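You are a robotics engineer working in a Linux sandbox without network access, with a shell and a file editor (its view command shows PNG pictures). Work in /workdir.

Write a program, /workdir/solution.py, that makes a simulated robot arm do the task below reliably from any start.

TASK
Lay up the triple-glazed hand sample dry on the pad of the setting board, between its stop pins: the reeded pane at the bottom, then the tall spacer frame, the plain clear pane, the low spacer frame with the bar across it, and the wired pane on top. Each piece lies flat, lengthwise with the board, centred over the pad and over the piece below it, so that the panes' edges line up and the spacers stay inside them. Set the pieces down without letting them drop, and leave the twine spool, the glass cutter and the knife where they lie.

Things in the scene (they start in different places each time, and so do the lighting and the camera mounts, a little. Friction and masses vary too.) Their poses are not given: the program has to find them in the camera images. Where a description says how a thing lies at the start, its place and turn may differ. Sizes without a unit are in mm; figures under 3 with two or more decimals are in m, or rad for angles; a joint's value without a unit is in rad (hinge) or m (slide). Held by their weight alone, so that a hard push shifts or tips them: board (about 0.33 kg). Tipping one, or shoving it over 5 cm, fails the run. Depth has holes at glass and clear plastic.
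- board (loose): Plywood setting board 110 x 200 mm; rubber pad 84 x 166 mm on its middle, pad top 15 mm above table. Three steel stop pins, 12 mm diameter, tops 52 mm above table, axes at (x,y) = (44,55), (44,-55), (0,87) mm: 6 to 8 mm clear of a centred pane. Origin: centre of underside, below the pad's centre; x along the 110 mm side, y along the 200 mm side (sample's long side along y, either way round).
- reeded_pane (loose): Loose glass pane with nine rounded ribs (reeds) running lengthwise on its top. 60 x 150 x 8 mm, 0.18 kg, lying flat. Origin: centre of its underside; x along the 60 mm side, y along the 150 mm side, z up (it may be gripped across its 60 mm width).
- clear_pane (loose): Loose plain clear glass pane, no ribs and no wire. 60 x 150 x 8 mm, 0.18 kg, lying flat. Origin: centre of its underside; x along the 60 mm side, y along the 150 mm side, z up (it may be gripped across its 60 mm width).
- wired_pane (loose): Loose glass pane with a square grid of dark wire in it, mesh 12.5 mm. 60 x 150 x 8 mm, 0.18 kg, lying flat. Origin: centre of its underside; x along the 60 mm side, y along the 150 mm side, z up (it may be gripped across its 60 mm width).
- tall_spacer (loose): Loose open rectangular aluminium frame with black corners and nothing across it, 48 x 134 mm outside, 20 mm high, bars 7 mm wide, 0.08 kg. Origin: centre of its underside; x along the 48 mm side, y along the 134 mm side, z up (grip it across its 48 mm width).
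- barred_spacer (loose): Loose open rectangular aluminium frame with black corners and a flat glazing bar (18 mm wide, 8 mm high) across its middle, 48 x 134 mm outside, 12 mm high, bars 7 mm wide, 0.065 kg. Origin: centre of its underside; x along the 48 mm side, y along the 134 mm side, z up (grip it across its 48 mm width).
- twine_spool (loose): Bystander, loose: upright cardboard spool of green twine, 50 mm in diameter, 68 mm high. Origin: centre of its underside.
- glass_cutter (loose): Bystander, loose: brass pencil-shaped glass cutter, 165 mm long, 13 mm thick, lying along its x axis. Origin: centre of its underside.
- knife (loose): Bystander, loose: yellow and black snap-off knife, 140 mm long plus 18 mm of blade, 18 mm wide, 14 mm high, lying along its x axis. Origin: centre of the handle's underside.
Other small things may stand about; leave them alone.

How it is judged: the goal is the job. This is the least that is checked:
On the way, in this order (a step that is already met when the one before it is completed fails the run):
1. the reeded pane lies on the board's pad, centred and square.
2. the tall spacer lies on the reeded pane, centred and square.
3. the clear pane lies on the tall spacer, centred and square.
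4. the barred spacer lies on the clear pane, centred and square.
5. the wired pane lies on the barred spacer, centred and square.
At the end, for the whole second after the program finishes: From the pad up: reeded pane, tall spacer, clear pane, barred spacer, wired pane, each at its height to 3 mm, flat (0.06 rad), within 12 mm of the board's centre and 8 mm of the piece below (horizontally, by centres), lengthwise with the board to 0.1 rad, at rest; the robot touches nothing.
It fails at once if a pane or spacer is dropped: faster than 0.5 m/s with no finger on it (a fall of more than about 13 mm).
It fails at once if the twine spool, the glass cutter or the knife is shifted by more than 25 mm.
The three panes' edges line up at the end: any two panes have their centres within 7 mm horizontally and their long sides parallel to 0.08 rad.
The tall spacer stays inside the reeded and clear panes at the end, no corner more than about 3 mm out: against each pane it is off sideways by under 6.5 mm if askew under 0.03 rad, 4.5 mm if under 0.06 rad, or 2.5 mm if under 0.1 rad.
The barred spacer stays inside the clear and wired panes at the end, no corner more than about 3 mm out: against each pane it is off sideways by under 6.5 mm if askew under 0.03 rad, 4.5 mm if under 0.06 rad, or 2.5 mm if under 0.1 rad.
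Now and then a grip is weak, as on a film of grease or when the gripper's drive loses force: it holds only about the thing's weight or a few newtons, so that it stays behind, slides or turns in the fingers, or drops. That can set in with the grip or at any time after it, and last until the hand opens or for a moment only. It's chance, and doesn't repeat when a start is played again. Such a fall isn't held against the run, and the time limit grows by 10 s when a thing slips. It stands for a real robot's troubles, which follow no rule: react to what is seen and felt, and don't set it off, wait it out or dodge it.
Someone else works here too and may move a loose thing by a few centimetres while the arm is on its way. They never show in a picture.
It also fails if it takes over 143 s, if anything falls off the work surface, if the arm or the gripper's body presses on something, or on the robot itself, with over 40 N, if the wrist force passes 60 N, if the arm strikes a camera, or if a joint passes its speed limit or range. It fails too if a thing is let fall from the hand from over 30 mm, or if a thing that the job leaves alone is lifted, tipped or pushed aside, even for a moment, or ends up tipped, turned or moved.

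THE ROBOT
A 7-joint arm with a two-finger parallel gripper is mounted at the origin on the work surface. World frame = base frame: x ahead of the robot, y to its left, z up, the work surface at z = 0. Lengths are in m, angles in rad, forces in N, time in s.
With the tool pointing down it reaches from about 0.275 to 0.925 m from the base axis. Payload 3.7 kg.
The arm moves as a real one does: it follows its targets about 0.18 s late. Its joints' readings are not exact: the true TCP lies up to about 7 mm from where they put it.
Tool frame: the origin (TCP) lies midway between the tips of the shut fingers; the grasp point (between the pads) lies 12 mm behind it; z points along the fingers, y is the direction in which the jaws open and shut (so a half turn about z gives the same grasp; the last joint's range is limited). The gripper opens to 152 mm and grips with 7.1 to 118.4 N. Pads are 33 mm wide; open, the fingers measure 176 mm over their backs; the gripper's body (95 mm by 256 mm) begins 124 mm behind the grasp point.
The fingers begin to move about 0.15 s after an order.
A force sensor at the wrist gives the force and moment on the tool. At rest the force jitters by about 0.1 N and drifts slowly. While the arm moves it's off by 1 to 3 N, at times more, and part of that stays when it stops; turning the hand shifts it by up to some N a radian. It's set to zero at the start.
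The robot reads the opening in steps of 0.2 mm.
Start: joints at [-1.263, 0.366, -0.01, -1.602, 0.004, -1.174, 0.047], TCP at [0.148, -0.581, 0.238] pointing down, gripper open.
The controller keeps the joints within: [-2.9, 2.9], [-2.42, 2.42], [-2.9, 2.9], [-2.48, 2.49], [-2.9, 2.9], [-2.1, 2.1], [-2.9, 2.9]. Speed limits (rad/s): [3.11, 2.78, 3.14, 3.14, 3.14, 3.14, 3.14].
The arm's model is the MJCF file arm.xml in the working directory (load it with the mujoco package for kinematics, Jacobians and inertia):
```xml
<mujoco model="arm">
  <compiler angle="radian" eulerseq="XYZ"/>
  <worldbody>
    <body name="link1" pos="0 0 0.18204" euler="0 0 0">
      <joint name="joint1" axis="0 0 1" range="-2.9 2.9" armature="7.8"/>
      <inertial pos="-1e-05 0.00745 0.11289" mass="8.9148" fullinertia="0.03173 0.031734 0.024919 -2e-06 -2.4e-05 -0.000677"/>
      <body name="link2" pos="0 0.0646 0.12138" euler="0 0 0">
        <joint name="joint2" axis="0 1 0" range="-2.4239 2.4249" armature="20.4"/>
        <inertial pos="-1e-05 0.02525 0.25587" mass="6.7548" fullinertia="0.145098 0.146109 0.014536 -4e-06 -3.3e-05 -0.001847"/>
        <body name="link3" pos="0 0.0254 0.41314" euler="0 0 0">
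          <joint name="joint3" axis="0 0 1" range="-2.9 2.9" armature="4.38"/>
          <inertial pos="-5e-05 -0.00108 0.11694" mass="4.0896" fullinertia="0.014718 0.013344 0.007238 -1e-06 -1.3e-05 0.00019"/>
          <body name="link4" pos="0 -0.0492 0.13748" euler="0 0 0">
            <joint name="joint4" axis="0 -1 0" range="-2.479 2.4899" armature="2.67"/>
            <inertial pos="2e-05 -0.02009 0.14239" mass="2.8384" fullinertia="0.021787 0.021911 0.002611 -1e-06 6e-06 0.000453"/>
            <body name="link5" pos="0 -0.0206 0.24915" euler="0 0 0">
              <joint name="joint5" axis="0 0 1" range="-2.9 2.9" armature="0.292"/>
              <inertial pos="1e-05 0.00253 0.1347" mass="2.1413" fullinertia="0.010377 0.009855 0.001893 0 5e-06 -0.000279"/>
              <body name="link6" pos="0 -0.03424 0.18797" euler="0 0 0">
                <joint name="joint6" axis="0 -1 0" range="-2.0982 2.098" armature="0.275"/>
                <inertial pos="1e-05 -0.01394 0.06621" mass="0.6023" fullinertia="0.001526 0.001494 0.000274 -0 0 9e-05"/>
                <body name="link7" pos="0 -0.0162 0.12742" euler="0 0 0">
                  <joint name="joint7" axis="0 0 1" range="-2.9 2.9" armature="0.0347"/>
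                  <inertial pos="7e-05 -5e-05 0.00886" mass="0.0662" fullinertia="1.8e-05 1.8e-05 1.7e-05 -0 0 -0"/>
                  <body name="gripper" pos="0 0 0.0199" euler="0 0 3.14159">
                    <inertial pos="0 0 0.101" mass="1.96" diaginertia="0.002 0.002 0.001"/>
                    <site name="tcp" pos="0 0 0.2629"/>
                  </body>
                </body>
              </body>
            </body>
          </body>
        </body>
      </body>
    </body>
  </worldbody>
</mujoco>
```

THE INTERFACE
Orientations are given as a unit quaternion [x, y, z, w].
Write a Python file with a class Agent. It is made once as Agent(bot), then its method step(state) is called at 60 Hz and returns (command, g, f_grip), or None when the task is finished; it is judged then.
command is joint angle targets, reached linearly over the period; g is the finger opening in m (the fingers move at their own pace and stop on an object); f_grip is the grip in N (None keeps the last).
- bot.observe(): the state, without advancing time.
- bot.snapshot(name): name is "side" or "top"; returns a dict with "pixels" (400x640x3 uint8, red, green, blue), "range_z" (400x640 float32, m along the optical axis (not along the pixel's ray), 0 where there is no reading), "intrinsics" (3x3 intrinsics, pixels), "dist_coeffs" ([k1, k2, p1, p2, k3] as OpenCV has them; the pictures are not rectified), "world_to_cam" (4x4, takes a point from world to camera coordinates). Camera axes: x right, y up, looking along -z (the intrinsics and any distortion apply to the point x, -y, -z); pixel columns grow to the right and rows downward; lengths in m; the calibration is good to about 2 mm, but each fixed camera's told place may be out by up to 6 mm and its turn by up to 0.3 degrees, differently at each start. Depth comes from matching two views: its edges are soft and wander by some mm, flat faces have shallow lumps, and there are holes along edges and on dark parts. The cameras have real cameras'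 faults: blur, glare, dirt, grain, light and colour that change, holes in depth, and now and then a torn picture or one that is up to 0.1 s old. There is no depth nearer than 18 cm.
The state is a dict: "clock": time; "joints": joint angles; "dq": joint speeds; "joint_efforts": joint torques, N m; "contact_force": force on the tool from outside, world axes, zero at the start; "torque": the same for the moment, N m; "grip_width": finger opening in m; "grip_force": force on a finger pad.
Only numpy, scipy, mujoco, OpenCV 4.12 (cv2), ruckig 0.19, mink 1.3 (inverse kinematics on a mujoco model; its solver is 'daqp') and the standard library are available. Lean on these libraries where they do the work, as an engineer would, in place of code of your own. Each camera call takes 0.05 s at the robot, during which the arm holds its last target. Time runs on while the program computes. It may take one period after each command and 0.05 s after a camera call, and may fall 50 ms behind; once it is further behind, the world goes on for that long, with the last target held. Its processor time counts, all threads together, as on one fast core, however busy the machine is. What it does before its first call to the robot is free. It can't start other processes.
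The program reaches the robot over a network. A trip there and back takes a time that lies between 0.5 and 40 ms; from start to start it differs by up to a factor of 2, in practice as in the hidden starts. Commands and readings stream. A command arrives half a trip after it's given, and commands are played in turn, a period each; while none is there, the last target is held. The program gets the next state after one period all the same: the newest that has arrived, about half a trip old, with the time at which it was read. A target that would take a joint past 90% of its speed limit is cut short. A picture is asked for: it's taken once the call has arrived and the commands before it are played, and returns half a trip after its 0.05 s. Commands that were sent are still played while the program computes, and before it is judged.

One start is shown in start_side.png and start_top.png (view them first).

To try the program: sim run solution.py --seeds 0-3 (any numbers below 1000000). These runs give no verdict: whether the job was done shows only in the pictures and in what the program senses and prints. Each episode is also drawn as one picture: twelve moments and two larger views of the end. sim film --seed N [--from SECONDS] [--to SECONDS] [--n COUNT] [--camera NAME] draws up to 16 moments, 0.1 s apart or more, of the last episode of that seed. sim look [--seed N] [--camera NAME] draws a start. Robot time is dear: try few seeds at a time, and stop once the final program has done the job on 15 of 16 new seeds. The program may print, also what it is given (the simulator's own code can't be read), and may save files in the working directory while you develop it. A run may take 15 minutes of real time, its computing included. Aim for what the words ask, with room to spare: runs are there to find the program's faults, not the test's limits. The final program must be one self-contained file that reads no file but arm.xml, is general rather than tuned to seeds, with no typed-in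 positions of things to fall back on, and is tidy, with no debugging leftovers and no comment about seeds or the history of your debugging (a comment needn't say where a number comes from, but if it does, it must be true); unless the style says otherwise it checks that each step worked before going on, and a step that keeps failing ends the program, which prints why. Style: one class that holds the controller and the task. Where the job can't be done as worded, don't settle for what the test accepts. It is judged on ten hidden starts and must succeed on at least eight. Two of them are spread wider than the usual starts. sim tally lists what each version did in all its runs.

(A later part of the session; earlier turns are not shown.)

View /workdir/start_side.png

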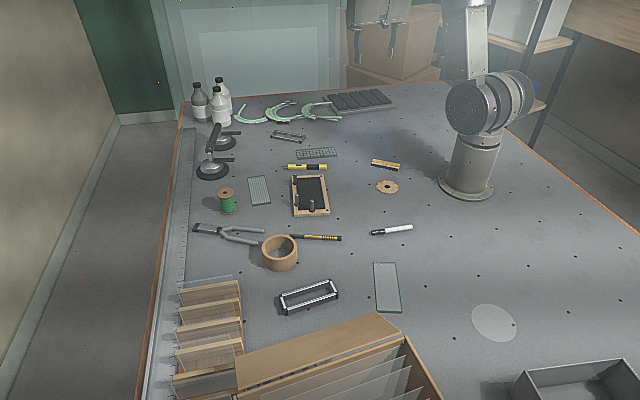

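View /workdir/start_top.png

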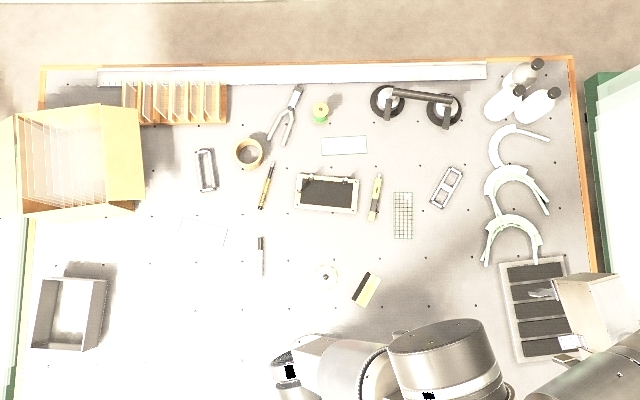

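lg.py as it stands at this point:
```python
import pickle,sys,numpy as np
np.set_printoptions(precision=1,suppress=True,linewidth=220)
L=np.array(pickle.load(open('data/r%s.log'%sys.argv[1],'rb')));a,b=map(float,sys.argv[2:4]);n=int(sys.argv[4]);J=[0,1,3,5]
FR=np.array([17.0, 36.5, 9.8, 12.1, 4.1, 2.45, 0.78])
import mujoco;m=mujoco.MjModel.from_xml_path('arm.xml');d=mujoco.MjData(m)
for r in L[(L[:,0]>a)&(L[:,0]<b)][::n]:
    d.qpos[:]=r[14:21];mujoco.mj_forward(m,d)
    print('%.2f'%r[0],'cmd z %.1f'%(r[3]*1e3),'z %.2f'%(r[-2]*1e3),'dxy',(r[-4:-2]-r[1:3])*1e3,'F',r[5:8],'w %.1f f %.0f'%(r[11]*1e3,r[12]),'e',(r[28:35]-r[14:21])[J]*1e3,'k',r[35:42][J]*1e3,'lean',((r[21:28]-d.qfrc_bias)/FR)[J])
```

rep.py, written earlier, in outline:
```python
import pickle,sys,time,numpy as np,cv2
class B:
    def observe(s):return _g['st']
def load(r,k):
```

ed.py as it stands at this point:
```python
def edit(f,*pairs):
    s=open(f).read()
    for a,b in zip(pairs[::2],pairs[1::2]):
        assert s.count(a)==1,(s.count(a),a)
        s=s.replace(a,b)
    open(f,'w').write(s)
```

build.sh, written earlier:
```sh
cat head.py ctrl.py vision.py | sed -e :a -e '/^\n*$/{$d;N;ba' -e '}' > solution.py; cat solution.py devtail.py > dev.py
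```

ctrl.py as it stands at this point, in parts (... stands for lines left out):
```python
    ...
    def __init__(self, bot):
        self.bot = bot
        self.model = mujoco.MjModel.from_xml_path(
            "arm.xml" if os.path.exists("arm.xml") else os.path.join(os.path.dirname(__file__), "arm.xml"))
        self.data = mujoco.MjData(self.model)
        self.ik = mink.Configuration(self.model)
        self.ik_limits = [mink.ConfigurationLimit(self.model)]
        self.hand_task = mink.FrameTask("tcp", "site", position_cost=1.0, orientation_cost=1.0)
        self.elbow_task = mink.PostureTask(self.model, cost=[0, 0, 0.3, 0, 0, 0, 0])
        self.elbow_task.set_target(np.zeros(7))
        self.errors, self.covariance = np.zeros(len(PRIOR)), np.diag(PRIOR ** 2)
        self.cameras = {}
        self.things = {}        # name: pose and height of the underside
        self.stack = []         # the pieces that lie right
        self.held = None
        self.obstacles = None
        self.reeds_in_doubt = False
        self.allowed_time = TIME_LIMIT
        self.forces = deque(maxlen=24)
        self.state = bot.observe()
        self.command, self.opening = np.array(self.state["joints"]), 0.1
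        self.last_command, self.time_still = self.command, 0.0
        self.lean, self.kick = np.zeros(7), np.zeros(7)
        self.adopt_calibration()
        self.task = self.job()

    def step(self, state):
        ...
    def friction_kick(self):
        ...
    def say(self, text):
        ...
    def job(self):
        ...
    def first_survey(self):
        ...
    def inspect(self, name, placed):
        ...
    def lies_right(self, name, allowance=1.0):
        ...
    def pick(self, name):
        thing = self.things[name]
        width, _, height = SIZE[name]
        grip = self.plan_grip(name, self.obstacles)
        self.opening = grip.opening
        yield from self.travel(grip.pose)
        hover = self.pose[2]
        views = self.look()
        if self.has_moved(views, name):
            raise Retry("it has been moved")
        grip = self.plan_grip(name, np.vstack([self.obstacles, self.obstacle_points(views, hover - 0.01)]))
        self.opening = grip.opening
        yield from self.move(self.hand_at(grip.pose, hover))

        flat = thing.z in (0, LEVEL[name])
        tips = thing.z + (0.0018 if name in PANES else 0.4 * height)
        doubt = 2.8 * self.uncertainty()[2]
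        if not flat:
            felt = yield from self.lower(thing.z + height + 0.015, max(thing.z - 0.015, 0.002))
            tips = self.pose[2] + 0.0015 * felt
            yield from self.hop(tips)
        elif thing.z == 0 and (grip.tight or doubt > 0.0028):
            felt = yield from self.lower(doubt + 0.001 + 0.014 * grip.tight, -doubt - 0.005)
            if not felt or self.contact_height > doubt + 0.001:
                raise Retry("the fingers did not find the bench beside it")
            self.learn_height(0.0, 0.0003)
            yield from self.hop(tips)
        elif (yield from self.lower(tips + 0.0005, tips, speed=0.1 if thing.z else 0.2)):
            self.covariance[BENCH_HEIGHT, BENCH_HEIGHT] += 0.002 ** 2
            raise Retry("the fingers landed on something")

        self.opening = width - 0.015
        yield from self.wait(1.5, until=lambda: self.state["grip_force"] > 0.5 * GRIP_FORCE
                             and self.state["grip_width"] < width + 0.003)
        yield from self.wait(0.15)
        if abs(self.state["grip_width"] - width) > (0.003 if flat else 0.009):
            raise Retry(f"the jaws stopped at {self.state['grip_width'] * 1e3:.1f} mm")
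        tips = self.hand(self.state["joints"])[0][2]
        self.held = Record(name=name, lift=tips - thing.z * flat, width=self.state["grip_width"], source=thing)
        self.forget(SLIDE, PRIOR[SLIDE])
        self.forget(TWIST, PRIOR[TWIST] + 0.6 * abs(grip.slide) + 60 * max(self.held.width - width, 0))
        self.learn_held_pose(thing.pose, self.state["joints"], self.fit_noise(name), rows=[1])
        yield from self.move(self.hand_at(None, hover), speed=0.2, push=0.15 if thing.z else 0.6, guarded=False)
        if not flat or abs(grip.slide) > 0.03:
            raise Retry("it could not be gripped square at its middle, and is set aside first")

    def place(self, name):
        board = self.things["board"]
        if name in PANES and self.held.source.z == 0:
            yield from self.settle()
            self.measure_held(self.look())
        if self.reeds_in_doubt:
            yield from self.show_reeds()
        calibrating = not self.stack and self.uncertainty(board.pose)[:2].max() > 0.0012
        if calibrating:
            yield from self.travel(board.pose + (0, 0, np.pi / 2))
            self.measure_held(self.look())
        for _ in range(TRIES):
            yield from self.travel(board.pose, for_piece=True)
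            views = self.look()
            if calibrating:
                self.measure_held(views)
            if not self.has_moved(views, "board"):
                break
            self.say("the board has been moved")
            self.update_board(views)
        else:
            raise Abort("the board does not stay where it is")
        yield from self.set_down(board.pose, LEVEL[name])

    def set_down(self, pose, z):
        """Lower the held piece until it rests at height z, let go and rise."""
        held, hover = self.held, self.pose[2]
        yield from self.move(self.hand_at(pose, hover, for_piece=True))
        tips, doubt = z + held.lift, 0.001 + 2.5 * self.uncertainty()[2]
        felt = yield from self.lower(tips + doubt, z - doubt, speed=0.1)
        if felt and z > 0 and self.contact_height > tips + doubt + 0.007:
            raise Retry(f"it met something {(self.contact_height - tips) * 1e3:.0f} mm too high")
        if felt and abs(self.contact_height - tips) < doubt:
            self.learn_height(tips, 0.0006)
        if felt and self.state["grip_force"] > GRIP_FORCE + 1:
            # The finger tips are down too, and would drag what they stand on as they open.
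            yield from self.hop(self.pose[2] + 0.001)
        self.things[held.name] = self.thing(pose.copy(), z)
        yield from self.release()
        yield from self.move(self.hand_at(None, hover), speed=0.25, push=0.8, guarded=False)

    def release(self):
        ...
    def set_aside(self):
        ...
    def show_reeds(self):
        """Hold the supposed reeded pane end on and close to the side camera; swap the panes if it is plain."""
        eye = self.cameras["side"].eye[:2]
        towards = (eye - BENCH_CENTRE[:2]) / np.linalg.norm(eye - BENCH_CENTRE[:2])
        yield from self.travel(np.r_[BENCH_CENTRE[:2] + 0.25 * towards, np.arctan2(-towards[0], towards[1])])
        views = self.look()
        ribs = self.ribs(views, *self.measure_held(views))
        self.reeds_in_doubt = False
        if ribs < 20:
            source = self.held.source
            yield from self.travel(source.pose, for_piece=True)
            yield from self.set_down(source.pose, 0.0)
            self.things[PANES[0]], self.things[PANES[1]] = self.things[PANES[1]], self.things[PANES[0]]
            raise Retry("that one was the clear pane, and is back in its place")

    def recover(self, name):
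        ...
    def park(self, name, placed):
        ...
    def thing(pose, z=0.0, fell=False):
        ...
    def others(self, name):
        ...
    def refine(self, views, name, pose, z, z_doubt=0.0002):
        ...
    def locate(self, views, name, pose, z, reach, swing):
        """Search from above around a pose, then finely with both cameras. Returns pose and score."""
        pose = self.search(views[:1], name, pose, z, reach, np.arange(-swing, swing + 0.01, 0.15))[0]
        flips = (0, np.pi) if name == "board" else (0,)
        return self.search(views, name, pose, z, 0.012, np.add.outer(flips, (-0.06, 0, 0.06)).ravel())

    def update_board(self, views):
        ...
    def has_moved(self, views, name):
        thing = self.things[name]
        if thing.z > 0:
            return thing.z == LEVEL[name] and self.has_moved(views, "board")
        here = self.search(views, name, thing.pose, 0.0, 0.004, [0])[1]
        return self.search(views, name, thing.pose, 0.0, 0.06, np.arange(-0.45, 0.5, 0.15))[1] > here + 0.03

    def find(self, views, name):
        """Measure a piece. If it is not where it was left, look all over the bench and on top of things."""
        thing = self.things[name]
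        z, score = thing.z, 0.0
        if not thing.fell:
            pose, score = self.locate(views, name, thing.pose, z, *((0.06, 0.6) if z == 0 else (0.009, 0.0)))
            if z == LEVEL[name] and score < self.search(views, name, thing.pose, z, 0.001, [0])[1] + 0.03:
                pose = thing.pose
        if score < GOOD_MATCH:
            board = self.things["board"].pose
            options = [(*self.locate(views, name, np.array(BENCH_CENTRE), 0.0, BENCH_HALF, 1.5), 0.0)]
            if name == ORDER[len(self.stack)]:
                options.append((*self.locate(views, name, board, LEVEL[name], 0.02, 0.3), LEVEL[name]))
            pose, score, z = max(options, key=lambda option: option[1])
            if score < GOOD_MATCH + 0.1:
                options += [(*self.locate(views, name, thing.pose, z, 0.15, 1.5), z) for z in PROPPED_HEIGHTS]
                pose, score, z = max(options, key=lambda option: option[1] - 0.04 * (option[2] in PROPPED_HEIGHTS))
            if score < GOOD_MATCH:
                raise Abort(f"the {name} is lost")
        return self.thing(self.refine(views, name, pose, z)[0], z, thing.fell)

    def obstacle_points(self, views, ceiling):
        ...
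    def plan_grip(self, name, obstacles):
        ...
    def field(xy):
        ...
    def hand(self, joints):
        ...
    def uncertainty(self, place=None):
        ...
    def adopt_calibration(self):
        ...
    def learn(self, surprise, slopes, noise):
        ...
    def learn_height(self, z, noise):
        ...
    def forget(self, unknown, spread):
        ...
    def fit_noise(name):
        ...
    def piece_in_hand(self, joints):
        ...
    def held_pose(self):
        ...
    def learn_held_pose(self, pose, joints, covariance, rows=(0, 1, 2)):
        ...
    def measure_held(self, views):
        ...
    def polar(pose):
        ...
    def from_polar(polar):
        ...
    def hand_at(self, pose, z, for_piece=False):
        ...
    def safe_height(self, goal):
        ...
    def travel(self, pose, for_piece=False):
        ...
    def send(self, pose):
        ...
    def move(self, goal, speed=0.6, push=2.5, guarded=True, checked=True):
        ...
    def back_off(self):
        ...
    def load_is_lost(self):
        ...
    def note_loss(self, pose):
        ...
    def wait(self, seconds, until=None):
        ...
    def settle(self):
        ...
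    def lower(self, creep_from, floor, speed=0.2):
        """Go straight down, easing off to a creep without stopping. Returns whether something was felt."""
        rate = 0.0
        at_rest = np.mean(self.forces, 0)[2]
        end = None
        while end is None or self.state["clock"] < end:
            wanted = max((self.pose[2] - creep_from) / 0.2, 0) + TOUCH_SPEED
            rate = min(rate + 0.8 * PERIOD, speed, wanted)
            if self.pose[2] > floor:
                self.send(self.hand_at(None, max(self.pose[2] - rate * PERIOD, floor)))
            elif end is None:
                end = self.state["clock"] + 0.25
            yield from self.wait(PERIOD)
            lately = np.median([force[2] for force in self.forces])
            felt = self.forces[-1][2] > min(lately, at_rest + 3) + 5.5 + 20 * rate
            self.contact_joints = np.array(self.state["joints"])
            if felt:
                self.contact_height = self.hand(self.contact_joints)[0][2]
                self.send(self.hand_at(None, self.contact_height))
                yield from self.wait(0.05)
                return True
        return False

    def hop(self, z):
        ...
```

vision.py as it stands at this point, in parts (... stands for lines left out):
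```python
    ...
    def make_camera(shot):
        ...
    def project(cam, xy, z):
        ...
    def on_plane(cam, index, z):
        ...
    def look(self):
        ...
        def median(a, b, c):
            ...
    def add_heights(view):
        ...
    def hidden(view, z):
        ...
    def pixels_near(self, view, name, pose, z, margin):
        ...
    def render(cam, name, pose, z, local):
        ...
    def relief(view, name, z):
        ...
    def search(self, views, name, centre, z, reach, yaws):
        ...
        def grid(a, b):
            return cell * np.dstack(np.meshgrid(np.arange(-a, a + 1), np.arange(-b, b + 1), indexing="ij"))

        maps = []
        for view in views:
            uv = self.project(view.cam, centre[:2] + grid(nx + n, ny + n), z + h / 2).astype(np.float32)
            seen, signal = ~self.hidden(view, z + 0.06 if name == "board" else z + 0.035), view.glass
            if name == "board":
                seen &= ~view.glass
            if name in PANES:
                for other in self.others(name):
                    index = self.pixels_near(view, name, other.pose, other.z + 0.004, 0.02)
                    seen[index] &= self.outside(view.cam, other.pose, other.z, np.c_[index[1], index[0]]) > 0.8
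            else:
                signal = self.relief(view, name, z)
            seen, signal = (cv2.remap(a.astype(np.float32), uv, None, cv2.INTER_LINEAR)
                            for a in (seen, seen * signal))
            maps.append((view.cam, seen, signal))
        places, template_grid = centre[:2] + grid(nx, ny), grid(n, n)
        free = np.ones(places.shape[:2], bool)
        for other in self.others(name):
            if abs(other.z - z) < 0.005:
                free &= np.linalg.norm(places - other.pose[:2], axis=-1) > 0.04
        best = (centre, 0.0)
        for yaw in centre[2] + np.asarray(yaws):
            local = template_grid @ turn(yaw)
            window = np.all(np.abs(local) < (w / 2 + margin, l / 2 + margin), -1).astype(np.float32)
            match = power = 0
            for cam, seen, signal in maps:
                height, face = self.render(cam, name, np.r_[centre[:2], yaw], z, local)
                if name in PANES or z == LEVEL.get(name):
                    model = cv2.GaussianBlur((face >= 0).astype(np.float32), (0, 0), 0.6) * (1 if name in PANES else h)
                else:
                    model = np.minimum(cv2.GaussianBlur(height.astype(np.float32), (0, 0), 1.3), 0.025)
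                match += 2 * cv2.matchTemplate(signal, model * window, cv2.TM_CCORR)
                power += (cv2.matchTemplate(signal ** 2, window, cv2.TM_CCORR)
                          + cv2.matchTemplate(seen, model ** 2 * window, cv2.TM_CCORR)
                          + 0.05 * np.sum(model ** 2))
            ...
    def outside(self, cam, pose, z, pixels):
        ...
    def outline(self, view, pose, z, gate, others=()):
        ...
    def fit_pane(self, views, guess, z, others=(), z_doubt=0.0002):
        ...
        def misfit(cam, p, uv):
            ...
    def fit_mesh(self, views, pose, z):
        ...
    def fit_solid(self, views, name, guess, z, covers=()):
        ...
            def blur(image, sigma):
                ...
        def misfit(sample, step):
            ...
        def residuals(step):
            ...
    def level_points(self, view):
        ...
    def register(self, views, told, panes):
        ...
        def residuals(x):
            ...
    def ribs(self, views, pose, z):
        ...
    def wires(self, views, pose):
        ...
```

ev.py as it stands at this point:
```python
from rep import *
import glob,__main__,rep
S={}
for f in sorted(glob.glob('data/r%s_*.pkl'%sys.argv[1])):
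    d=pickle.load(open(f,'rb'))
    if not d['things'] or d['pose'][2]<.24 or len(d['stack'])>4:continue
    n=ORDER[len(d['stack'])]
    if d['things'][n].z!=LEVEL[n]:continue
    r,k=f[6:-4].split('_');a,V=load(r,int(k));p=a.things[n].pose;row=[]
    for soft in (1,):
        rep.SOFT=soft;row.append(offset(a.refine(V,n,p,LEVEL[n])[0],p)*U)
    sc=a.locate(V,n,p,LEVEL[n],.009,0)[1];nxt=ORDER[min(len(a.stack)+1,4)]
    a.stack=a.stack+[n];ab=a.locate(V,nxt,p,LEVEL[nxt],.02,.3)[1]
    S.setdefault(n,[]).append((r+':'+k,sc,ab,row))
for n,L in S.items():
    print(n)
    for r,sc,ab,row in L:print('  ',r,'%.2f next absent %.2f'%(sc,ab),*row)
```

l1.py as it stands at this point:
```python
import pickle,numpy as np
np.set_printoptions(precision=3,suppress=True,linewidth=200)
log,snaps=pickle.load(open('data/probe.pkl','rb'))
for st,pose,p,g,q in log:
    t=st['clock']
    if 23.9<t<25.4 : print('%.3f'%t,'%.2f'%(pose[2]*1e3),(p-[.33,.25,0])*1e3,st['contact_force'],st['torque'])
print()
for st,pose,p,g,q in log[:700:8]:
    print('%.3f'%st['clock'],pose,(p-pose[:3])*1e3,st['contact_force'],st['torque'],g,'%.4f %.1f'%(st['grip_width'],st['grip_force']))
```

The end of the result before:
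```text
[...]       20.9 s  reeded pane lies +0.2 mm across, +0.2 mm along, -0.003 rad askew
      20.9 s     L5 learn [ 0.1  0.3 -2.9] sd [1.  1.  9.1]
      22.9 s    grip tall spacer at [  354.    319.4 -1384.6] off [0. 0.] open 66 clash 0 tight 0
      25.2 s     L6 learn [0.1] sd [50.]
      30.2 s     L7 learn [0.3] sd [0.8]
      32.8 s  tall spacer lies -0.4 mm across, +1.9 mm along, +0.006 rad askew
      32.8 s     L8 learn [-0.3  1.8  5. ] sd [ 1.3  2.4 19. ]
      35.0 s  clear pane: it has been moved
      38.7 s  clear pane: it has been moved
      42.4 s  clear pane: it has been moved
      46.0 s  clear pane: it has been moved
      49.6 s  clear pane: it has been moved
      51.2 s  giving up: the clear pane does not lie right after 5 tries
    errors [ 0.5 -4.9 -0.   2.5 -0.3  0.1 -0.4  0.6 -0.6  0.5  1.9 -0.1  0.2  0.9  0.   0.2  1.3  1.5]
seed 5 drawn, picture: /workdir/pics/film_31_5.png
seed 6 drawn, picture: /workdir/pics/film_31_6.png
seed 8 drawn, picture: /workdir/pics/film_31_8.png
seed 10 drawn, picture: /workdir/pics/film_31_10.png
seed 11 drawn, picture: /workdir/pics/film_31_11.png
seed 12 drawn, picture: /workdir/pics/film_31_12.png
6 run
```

```bash
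cd /workdir; python lg.py 3302 28.6 30.3 8| cut -c1-100; echo; python lg.py 3302 32.3 33.5 4 | cut -c1-100; echo; python lg.py 1156 16.3 17.5 4| cut -c1-100; echo;python lg.py 6737 42.8 44.5 4| cut -c1-100;  python - <<'E'
import pickle,numpy as np
for r in (3302,1156,6737,8914,1492,2583):
    L=np.array(pickle.load(open('data/r%d.log'%r,'rb')));F=np.linalg.norm(L[:,5:8],axis=1)
    i=np.nonzero(F>10)[0];g=np.split(i,np.nonzero(np.diff(i)>20)[0]+1)
    if len(i):print(r,[(float(round(L[x[0],0],1)),round(F[x].max())) for x in g])
from rep import *
a,V=load(1492,9);t=a.things['clear pane'];print(t.pose*U,[ (a.search(v,'clear pane',t.pose,0,.004,[0]),a.search(v,'clear pane',t.pose,0,.06,np.arange(-.45,.5,.15))) for v in (V,V[:1],V[1:])])
E
python rep.py 1492:9:clear 3302:8:tall 8914:19:wired
```

View /workdir/pics/c.png

```text
28.62 cmd z 8.2 z 10.11 dxy [ 0.2 -0.4] F [ 1.2  0.1 -0.1] w 64.9 f 0 e [-0.1  2.5 -0.7  2.6] k [ 0.
28.75 cmd z 8.0 z 9.01 dxy [ 0.1 -0.4] F [ 0.6  0.  -0. ] w 64.9 f 0 e [-0.1  1.3 -0.3  1.2] k [ 0. 
28.88 cmd z 8.0 z 8.39 dxy [ 0.1 -0.4] F [ 0.8  0.1 -0.1] w 64.9 f 0 e [-0.1  0.5 -0.1  0.3] k [ 0. 
29.02 cmd z 8.0 z 8.12 dxy [0.1 0.2] F [ 1.1  0.2 -0.1] w 64.9 f 0 e [-0.1  0.2 -0.   0.1] k [ 0.  0
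29.15 cmd z 8.0 z 8.04 dxy [0.2 0.4] F [ 0.8  0.2 -0.1] w 61.2 f 0 e [-0.1  0.1 -0.   0. ] k [ 0.  0
29.28 cmd z 8.0 z 8.03 dxy [0.2 0.4] F [0.8 0.2 0.3] w 47.8 f 18 e [-0.1  0.1 -0.   0. ] k [ 0.  0. 
29.42 cmd z 8.3 z 8.03 dxy [0.2 0.4] F [0.7 0.3 0.4] w 47.8 f 18 e [-0.1 -0.3  0.1 -0.5] k [-0.  -6.
29.55 cmd z 16.0 z 8.03 dxy [0.2 0.4] F [0.6 0.2 0.4] w 47.8 f 18 e [ -0.1 -10.2   3.9 -14.3] k [-0.
29.68 cmd z 34.4 z 9.72 dxy [-1.4  0.5] F [-0.2 -0.2 -2.3] w 47.8 f 18 e [ -0.1 -30.7  14.  -41.6] k
29.82 cmd z 60.6 z 22.78 dxy [-1.4  0.5] F [ 0.7 -0.6 -2.1] w 47.8 f 18 e [ -0.1 -45.8  23.1 -65. ] 
29.95 cmd z 81.1 z 46.11 dxy [0.5 0.4] F [-0.2  0.7 -0.8] w 47.8 f 18 e [ -0.1 -40.6  23.8 -64.7] k 
30.08 cmd z 90.9 z 69.72 dxy [1.2 0.4] F [0.5 1.  0.4] w 47.8 f 18 e [ -0.1 -23.2  16.7 -43. ] k [-0
30.22 cmd z 91.8 z 85.37 dxy [1.4 0.7] F [0.9 0.1 0.6] w 47.8 f 18 e [ -0.6  -6.7   5.7 -16. ] k [-7

32.35 cmd z 91.6 z 92.22 dxy [ 0.3 -0. ] F [ 0.2  0.3 -0.6] w 47.8 f 18 e [ 0.   1.1 -0.3  0.6] k [-
32.42 cmd z 88.5 z 92.22 dxy [ 0.3 -0. ] F [ 0.1  0.1 -0.9] w 47.8 f 18 e [ 0.1  5.6 -3.1  8. ] k [-
32.48 cmd z 82.3 z 92.17 dxy [ 0.4 -0.1] F [-0.2  0.4 -0.7] w 47.8 f 18 e [ 0.1 14.9 -8.4 22.2] k [-
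32.55 cmd z 75.6 z 91.61 dxy [ 0.7 -0.4] F [0.1 0.2 0.4] w 47.8 f 18 e [  0.1  24.4 -13.1  34.7] k [
32.62 cmd z 68.9 z 88.68 dxy [ 1.  -0.6] F [0.3 1.  0.2] w 47.8 f 18 e [  0.1  30.4 -15.9  42.5] k [
32.68 cmd z 62.3 z 83.36 dxy [ 0.9 -0.5] F [0.5 0.6 0.9] w 47.8 f 18 e [  0.1  32.6 -16.8  46.7] k [
32.75 cmd z 55.6 z 76.71 dxy [0.5 0. ] F [ 0.  -1.7  0.1] w 47.8 f 18 e [  0.1  32.9 -16.8  48.8] k 
32.82 cmd z 49.1 z 69.69 dxy [0.2 0.5] F [-0.1 -1.2 -0.9] w 47.8 f 18 e [  0.1  32.4 -16.3  49.4] k 
32.88 cmd z 44.2 z 62.77 dxy [0.  0.7] F [ 0.7 -1.2 -0.1] w 47.8 f 18 e [  0.1  29.4 -14.5  45.7] k 
32.95 cmd z 40.8 z 56.12 dxy [-0.   0.7] F [ 0.3 -0.9 -1.3] w 47.8 f 18 e [  0.1  24.5 -11.9  38.6] 
33.02 cmd z 38.3 z 50.09 dxy [-0.2  0.8] F [ 0.4  0.1 -0.7] w 47.8 f 18 e [ 0.1 18.9 -9.2 30.5] k [-
33.08 cmd z 36.6 z 45.15 dxy [-0.3  0.9] F [ 0.3  0.7 -1.1] w 47.8 f 18 e [ 0.1 13.7 -6.7 23.2] k [-
33.15 cmd z 35.4 z 41.47 dxy [-0.3  0.7] F [ 0.7  0.7 -0.9] w 47.8 f 18 e [ 0.1  9.7 -4.9 17.2] k [-
33.22 cmd z 34.5 z 38.92 dxy [-0.5  0.4] F [ 0.1  0.  -0.7] w 47.8 f 18 e [ 0.1  7.  -3.5 12.5] k [-
33.28 cmd z 33.9 z 37.16 dxy [-0.5  0.1] F [-0.4  0.2 -1. ] w 47.8 f 18 e [ 0.1  5.2 -2.5  9. ] k [-
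33.35 cmd z 36.9 z 36.55 dxy [-0.4 -0. ] F [-0.9  4.3 33.5] w 47.8 f 18 e [ 0.  -0.9 -0.5  0.9] k [ 
33.42 cmd z 36.9 z 36.52 dxy [-0.4 -0.1] F [-1.3  4.2 33.3] w 47.8 f 18 e [ 0.  -1.  -0.5  0.6] k [-
33.48 cmd z 36.9 z 36.52 dxy [-0.4 -0.1] F [-1.2  4.3 33.4] w 47.8 f 18 e [ 0.  -1.  -0.5  0.6] k [-

16.31 cmd z 26.6 z 40.76 dxy [-0.4  0.4] F [-0.2 -1.  -2.6] w 59.6 f 18 e [-0.7 23.3 -9.4 34.3] k [ 
16.38 cmd z 24.3 z 35.11 dxy [-0.5  0.5] F [-0.  -0.1 -2. ] w 59.6 f 18 e [-0.7 17.8 -7.1 26.7] k [ 
16.44 cmd z 22.8 z 30.59 dxy [-0.5  0.6] F [ 0.4  0.6 -1.7] w 59.6 f 18 e [-0.7 13.  -5.1 20.1] k [ 
16.51 cmd z 21.6 z 27.26 dxy [-0.5  0.5] F [-0.1  0.5 -1.8] w 59.6 f 18 e [-0.7  9.3 -3.6 14.7] k [ 
16.57 cmd z 20.9 z 24.95 dxy [-0.3  0.4] F [ 0.6  0.2 -2.1] w 59.6 f 18 e [-0.7  6.8 -2.6 10.7] k [ 
16.64 cmd z 20.3 z 23.36 dxy [-0.2  0.2] F [ 0.5 -0.7 -1.7] w 59.6 f 18 e [-0.7  5.1 -1.9  7.6] k [ 
16.71 cmd z 19.9 z 22.24 dxy [-0.   0.1] F [ 0.4 -0.4 -1.4] w 59.6 f 18 e [-0.7  3.9 -1.4  5.4] k [ 
16.77 cmd z 19.6 z 21.43 dxy [0. 0.] F [ 0.2 -0.3 -1.6] w 59.6 f 18 e [-0.7  3.  -1.   3.9] k [ 0.  
16.84 cmd z 19.4 z 20.83 dxy [ 0.1 -0. ] F [ 0.1 -0.2 -1.4] w 59.6 f 18 e [-0.7  2.5 -0.8  2.9] k [ 
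16.91 cmd z 19.1 z 20.36 dxy [ 0.1 -0. ] F [ 0.1  0.  -1.2] w 59.6 f 18 e [-0.7  2.2 -0.6  2.4] k [ 
16.98 cmd z 18.8 z 19.99 dxy [ 0.1 -0.1] F [-0.4 -0.6 -0.8] w 59.6 f 18 e [-0.7  2.  -0.6  2.1] k [ 
17.04 cmd z 18.6 z 19.68 dxy [ 0.1 -0.1] F [-0.6 -1.  -0.4] w 59.6 f 18 e [-0.7  1.9 -0.6  2. ] k [ 
17.11 cmd z 18.3 z 19.39 dxy [ 0.1 -0.1] F [-0.7 -0.9  0.8] w 59.6 f 18 e [-0.7  1.8 -0.6  2. ] k [ 
17.18 cmd z 19.2 z 19.16 dxy [ 0.1 -0.1] F [-1.7 -0.5  7.2] w 59.6 f 18 e [-0.7 -0.1 -0.1 -0.4] k [ 
17.24 cmd z 17.1 z 17.02 dxy [ 0.1 -0.1] F [-1.9  0.3 14.2] w 59.6 f 18 e [-0.7 -0.3 -0.1 -0.4] k [ 
17.31 cmd z 17.1 z 17.02 dxy [ 0.1 -0.1] F [-1.9  0.2 14.1] w 59.6 f 18 e [-0.7 -0.3 -0.1 -0.4] k [ 
17.38 cmd z 17.1 z 17.02 dxy [ 0.1 -0.1] F [-2.   0.2 14.1] w 59.6 f 18 e [-0.7 -0.3 -0.1 -0.4] k [ 
17.44 cmd z 17.1 z 16.96 dxy [ 0.1 -0. ] F [0.1 0.3 0.2] w 64.4 f 0 e [-0.7 -0.3 -0.  -0.5] k [ 0.  

42.82 cmd z 45.6 z 46.71 dxy [-0.  -0.5] F [-0.1 -0.6 -1.6] w 59.8 f 18 e [ 0.2  2.  -0.8  2.6] k [-
42.88 cmd z 45.4 z 46.39 dxy [-0.  -0.5] F [-0.  -0.7 -1.7] w 59.8 f 18 e [ 0.2  1.9 -0.8  2.4] k [-
42.95 cmd z 45.1 z 46.09 dxy [-0.  -0.4] F [ 0.2 -0.7 -1.5] w 59.8 f 18 e [ 0.2  1.9 -0.7  2.4] k [-
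43.02 cmd z 44.8 z 45.80 dxy [-0.1 -0.4] F [ 0.2 -0.5 -1.6] w 59.8 f 18 e [ 0.2  1.8 -0.7  2.3] k [-
43.08 cmd z 44.6 z 45.51 dxy [-0.1 -0.4] F [ 0.1 -0.6 -1.8] w 59.8 f 18 e [ 0.2  1.7 -0.7  2.3] k [-
43.15 cmd z 44.3 z 45.22 dxy [-0.1 -0.4] F [-0.1 -0.8 -1.9] w 59.8 f 18 e [ 0.2  1.7 -0.7  2.3] k [-
43.22 cmd z 44.0 z 44.94 dxy [-0.1 -0.4] F [ 0.1 -0.5 -1.5] w 59.8 f 18 e [ 0.2  1.7 -0.7  2.3] k [-
43.28 cmd z 43.8 z 44.70 dxy [-0.1 -0.4] F [-0.4 -0.6  1.8] w 59.8 f 18 e [ 0.2  1.7 -0.7  2.4] k [-
43.35 cmd z 43.5 z 44.49 dxy [-0.1 -0.4] F [-0.2 -0.5  1.7] w 59.8 f 18 e [ 0.2  1.8 -0.8  2.7] k [-
43.42 cmd z 43.2 z 44.23 dxy [-0.1 -0.4] F [-0.6 -0.7  1.7] w 59.8 f 18 e [ 0.2  1.8 -0.8  2.7] k [-
43.48 cmd z 43.0 z 43.95 dxy [-0.1 -0.4] F [-0.4 -0.4  1.9] w 59.8 f 18 e [ 0.2  1.8 -0.8  2.6] k [-
43.55 cmd z 42.7 z 43.66 dxy [-0.1 -0.4] F [-0.4 -0.5  1.8] w 59.8 f 18 e [ 0.2  1.8 -0.7  2.5] k [-
43.62 cmd z 42.4 z 43.37 dxy [-0.1 -0.4] F [-0.4 -0.6  1.7] w 59.8 f 18 e [ 0.2  1.7 -0.7  2.4] k [-
43.68 cmd z 42.2 z 43.09 dxy [-0.1 -0.4] F [-0.3 -1.   1.7] w 59.8 f 18 e [ 0.2  1.7 -0.7  2.4] k [-
43.75 cmd z 41.9 z 42.81 dxy [-0.1 -0.4] F [-0.5 -0.9  1.7] w 59.8 f 18 e [ 0.2  1.7 -0.7  2.4] k [-
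43.82 cmd z 41.6 z 42.53 dxy [-0.1 -0.4] F [-0.7 -0.4  1.9] w 59.8 f 18 e [ 0.2  1.6 -0.7  2.3] k [-
43.88 cmd z 41.4 z 42.27 dxy [-0.1 -0.4] F [-0.4 -0.6  1.9] w 59.8 f 18 e [ 0.2  1.7 -0.7  2.3] k [-
43.95 cmd z 41.2 z 42.00 dxy [-0.1 -0.4] F [-0.5 -0.7  2. ] w 59.8 f 18 e [ 0.2  1.4 -0.6  2. ] k [-
44.02 cmd z 41.2 z 41.73 dxy [-0.1 -0.5] F [-0.5 -0.7  1.8] w 59.8 f 18 e [ 0.2  0.9 -0.4  1.3] k [-
44.08 cmd z 41.2 z 41.50 dxy [-0.1 -0.4] F [-0.5 -0.8  1.8] w 59.8 f 18 e [ 0.2  0.5 -0.2  0.7] k [-
44.15 cmd z 41.2 z 41.35 dxy [-0.1 -0.4] F [-0.2 -0.8  2. ] w 59.8 f 18 e [ 0.2  0.2 -0.1  0.3] k [-
44.22 cmd z 41.2 z 41.28 dxy [-0.1 -0.4] F [-0.2 -1.   1.7] w 59.8 f 18 e [ 0.2  0.  -0.1  0.1] k [-
44.28 cmd z 41.2 z 41.27 dxy [-0.1 -0.5] F [-0.3 -0.9  1.8] w 59.8 f 18 e [ 0.2  0.  -0.   0.1] k [-
44.35 cmd z 41.2 z 41.26 dxy [-0.1 -0.4] F [-0.4 -0.8  1.8] w 59.8 f 18 e [ 0.2  0.  -0.   0. ] k [-
44.42 cmd z 41.2 z 41.25 dxy [-0.1 -0.4] F [-0.1 -1.1  0.2] w 63.5 f 0 e [0.2 0.  0.  0. ] k [-0.  0
44.48 cmd z 41.5 z 41.26 dxy [-0.1 -0.4] F [ 0.  -1.   0.1] w 74.3 f 0 e [ 0.2 -0.6  0.3 -0.8] k [  
3302 [(12.1, 14), (22.4, 11), (33.3, 36), (45.2, 12), (58.3, 10), (69.4, 37)]
1156 [(7.7, 12), (17.2, 14), (27.8, 14), (51.9, 12)]
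6737 [(17.0, 16), (24.6, 10), (31.0, 18), (54.7, 16), (67.2, 14)]
8914 [(7.2, 14), (17.4, 15), (29.3, 18), (41.3, 15), (52.9, 14), (65.4, 13)]
1492 [(18.3, 14), (30.2, 16)]
[502.2 450.2 765.4] [((array([0.5, 0.5, 0.8]), 0.691578209400177), (array([0.5, 0.5, 1.2]), 0.7293615937232971)), ((array([0.5, 0.5, 0.8]), 0.5436753630638123), (array([0.5, 0.5, 0.8]), 0.543675422668457)), ((array([0.5, 0.5, 0.8]), 0.7309305667877197), (array([0.5, 0.5, 0.9]), 0.8204372525215149))]
1492:9:clear clear pane [-0.1 -0.   2.1] [0.4 0.4 7.7] [array([ 0.5, -0.6, 11.2]), array([ 0. ,  0.3, -0.7])] [0.54, 0.73]
3302:8:tall tall spacer [-0.5  0.9  1.8] [0.5 0.4 9.3] [array([0., 0., 0.]), array([-0.5,  0.9,  1.8])] [0.06, 0.94]
8914:19:wired wired pane [ 0.  -0.3  3.8] [0.3 0.5 6.6] [array([-0.3,  0.5,  6.1]), array([ 0.5, -0.9,  0.7])] [0.17, 0.85]
```

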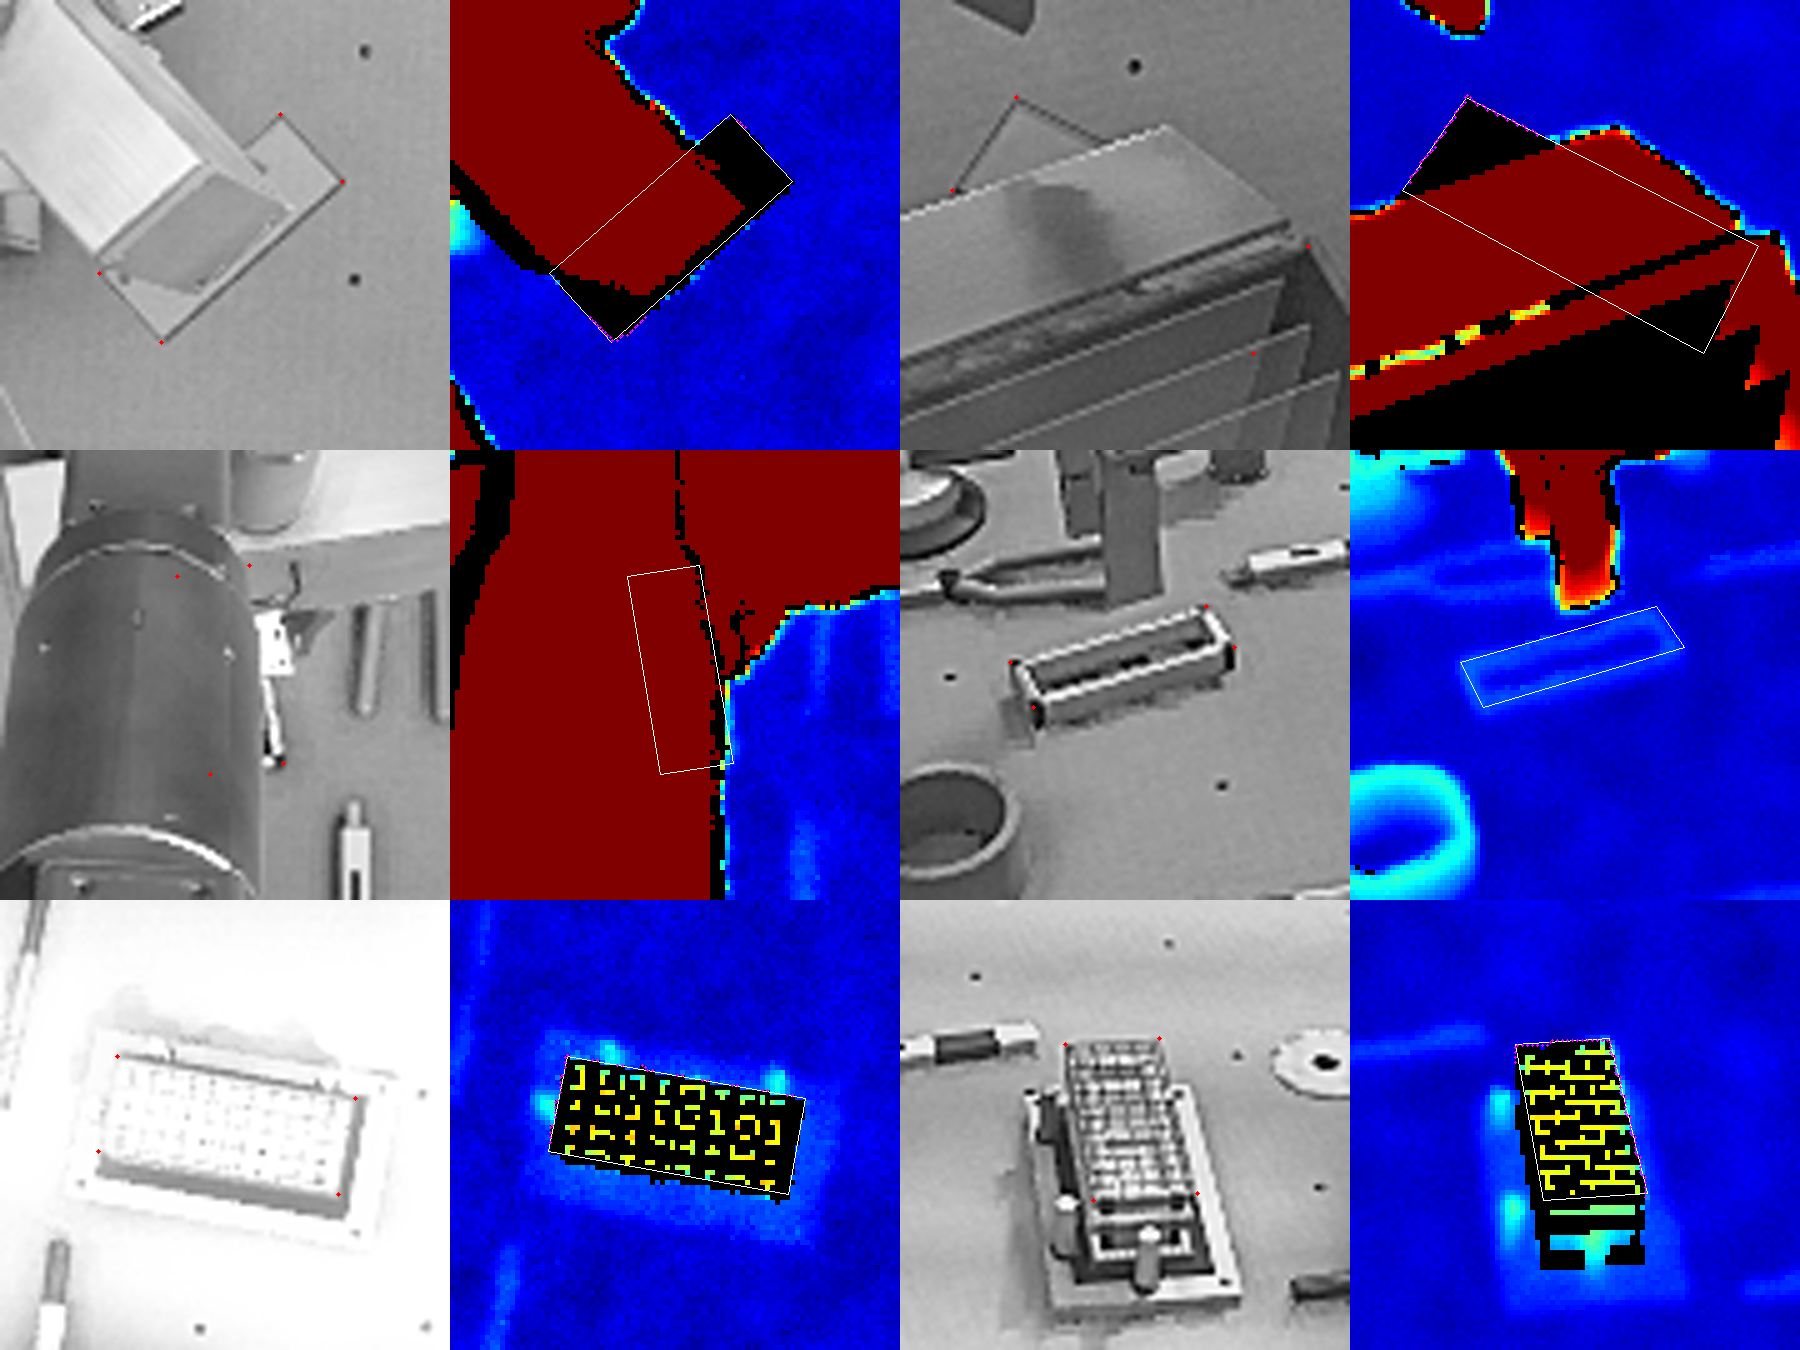

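```bash
cd /workdir; cat > e5.py <<'E'
from ed import edit
edit('ctrl.py','''        if self.has_moved(views, name):
            raise Retry("it has been moved")''','''        if self.alarm(views, name):
            raise Retry("it has been moved")''',
'''            if not self.has_moved(views, "board"):
                break
            self.say("the board has been moved")
            self.update_board(views)
''','''            if not self.alarm(views, "board"):
                break
            self.say("the board has been moved")
            yield from self.park(name, placed=False)
            self.update_board(self.look())
''',
'''        if thing.z > 0:
            return thing.z == LEVEL[name] and self.has_moved(views, "board")
''','''        if thing.z > 0:
            return thing.z == LEVEL[name] and self.has_moved(views, "board")
        if name in PANES:
            bare = [~(view.glass | self.hidden(view, 0.02))[self.pixels_near(view, name, thing.pose, 0.004, -0.005)]
                    for view in views]
            return np.concatenate(bare).sum() > 15
''',
'''    def find(self''','''    def alarm(self, views, name):
        """Whether a thing that the hand half hides seems to have moved, unless a clear look has just denied it."""
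        place = self.things[name].pose[:2]
        if np.linalg.norm(place - self.last_alarm) < 0.003 or not self.has_moved(views, name):
            return False
        self.last_alarm = place
        return True

    def find(self''',
'''        self.reeds_in_doubt = False
        self.allowed''','''        self.reeds_in_doubt = False
        self.last_alarm = np.zeros(2)
        self.allowed''',
'''        if felt and abs(self.contact_height - tips) < doubt:''','''        if felt and -doubt < self.contact_height - tips < 0.001:    # any higher, and the piece may have slid down''',
'''            wanted = max((self.pose[2] - creep_from) / 0.2, 0) + TOUCH_SPEED
''','''            to_go = max(self.pose[2] - creep_from, 0)
            slack = SIZE[self.held.name][2] / 2 if self.held else 0     # a load may hang lower than it was gripped
            wanted = TOUCH_SPEED + max(to_go / 1.0, (to_go - slack) / 0.2)
''',
'''        pose = self.search(views[:1], name, pose, z, reach, np.arange(-swing, swing + 0.01, 0.15))[0]
''','''        coarse = views if z == LEVEL.get(name) else views[:1]
        pose = self.search(coarse, name, pose, z, reach, np.arange(-swing, swing + 0.01, 0.15))[0]
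''','''(0.009, 0.0)))
            if z == LEVEL[name] and score < self.search(views, name, thing.pose, z, 0.001, [0])[1] + 0.03:''','''(0.015, 0.15)))
            if z == LEVEL[name] and score < self.search(views, name, thing.pose, z, 0.001, [0])[1] + 0.015:''',
'"""Search from above around a pose, then finely with both cameras.','"""Search around a pose, coarsely and then finely.')
edit('vision.py','+ 0.05 * np.sum(model ** 2))','+ (0.01 if name in PANES and z == LEVEL[name] else 0.05) * np.sum(model ** 2))')
E
python e5.py; sh build.sh; cat > ev2.py <<'E'
from rep import *
import glob
S={};rng=np.random.default_rng(0)
for f in sorted(glob.glob('data/r%s_*.pkl'%sys.argv[1])):
    d=pickle.load(open(f,'rb'))
    if not d['things'] or d['pose'][2]<.24 or len(d['stack'])>4:continue
    n=ORDER[len(d['stack'])]
    if d['things'][n].z!=LEVEL[n]:continue
    r,k=f[6:-4].split('_');a,V=load(r,int(k));p=a.things[n].pose;row=[]
    sc=a.locate(V,n,p,LEVEL[n],.015,.15)[1];p0=a.find(V,n).pose
    for e in ((0,.006,0),(0,-.012,0),(.005,0,0),(-.006,.004,.06),(0,0,-.1)):
        a.things[n].pose=np.r_[p[:2]+turn(p[2])@e[:2],p[2]+e[2]];row.append(offset(a.find(V,n).pose,p0)*U)
    a.things[n].pose=p;nxt=ORDER[min(len(a.stack)+1,4)];a.stack=a.stack+[n];ab=a.locate(V,nxt,p,LEVEL[nxt],.02,.3)[1]
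    S.setdefault(n,[]).append((r+':'+k,sc,ab,offset(p0,p)*U,np.abs(row).max(0)))
for n,L in S.items():
    print(n)
    for r,sc,ab,e,row in L:print('  ',r,'%.2f next absent %.2f'%(sc,ab),e,'worst',row)
E
OMP_NUM_THREADS=1 python ev2.py '????'; python - <<'E'
import pickle,numpy as np,cv2
from rep import *
log,snaps=pickle.load(open('data/probe.pkl','rb'))
tag,st,pose,v=snaps[2];ims=[]
for cam in ('top','side'):
    d=v[cam][0];c=Agent.make_camera(d);P=(c.eye+(c.rays*d['range_z'][...,None])@c.R.T)[d['range_z']>0]-pose[:3]
    Q=np.c_[P[:,:2]@turn(pose[3]),P[:,2]];Q=Q[(np.abs(Q[:,:2])<.16).all(1)&(Q[:,2]>-.02)&(Q[:,2]<.3)]
    for ax in ((0,1),(0,2),(1,2)):
        im=np.zeros((520,520,3),'u1')
        for g in range(10,520,50):im[g]=60;im[:,g]=60
        for q in Q:cv2.circle(im,(int(260+q[ax[0]]*1e3*5/3),int((260 if ax[1]==1 else 510)-q[ax[1]]*1e3*5/3)),1,(255,255,255))
        ims.append(im)
cv2.imwrite('pics/c.png',np.vstack([np.hstack(ims[:3]),np.hstack(ims[3:])]))
E
```

View /workdir/pics/c.png

```text
reeded pane
   1156:05 0.97 next absent 0.29 [ 0.7  0.8 -0.8] worst [0. 0. 0.]
   1492:05 0.98 next absent 0.36 [ 0.1  0.4 -2.4] worst [0. 0. 0.]
   2583:07 0.98 next absent 0.35 [-0.5 -0.1 -1.4] worst [0. 0. 0.]
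   3302:07 0.98 next absent 0.34 [ 0.6  0.  -3.9] worst [0. 0. 0.]
   6737:05 0.98 next absent 0.27 [0.8 1.1 0.3] worst [0. 0. 0.]
   8914:05 0.98 next absent 0.29 [0.1 0.5 2.5] worst [0. 0. 0.]
tall spacer
   1156:08 0.92 next absent 0.30 [-0.  -1.9  7. ] worst [0.2 0.3 2.6]
   1492:08 0.90 next absent 0.07 [-0.3  1.6  4.8] worst [0.2 0.2 4.1]
   2583:10 0.91 next absent 0.18 [-0.3 -1.9  1.3] worst [0.3 0.2 5. ]
   3302:10 0.91 next absent 0.07 [-0.1 -0.4  7.5] worst [0.1 0.1 1.5]
   6737:08 0.92 next absent 0.05 [-0.1  1.9 -0.9] worst [0.1 0.1 3.2]
   8914:08 0.92 next absent 0.06 [ 0.  -0.3 -1.3] worst [0.1 0.2 2.7]
clear pane
   1156:12 0.97 next absent 0.03 [-0.1 -0.8  1.8] worst [0.  0.  0.1]
   2583:16 0.94 next absent 0.01 [-0.9  0.  -3.8] worst [0.  0.  0.1]
   3302:14 0.98 next absent 0.03 [  0.8  -0.2 -15.7] worst [0.  0.  0.2]
   6737:12 0.97 next absent 0.02 [0.4 0.4 0.4] worst [0. 0. 0.]
   8914:12 0.95 next absent 0.01 [ 0.4 -0.6  2.6] worst [0. 0. 0.]
barred spacer
   1156:15 0.89 next absent 0.19 [ 0.1 -0.6 -2.9] worst [0.1 0.1 3. ]
   2583:19 0.91 next absent 0.30 [-1.  -0.7 -5.2] worst [0.4 0.2 4.6]
   3302:19 0.92 next absent 0.20 [-0.2 -1.   5.8] worst [0.1 0.1 3.4]
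   6737:15 0.93 next absent 0.23 [-0.  -0.7  2.9] worst [0.1 0.2 2.1]
   8914:15 0.92 next absent 0.11 [-0.5  0.4 -0.4] worst [0.3 0.1 3. ]
wired pane
   1156:19 0.97 next absent 0.97 [-0.2 -0.8  0.9] worst [0.  0.  1.9]
   2583:23 0.91 next absent 0.91 [-0.4 -0.6 -3.1] worst [0.  0.  0.1]
   3302:23 0.97 next absent 0.97 [-0.1  1.4  0.8] worst [0.  0.  0.2]
   6737:19 0.94 next absent 0.94 [ 0.2  0.5 -1.6] worst [0.  0.  0.1]
   8914:19 0.91 next absent 0.91 [ 0.  -0.3  3.8] worst [0. 0. 0.]
```

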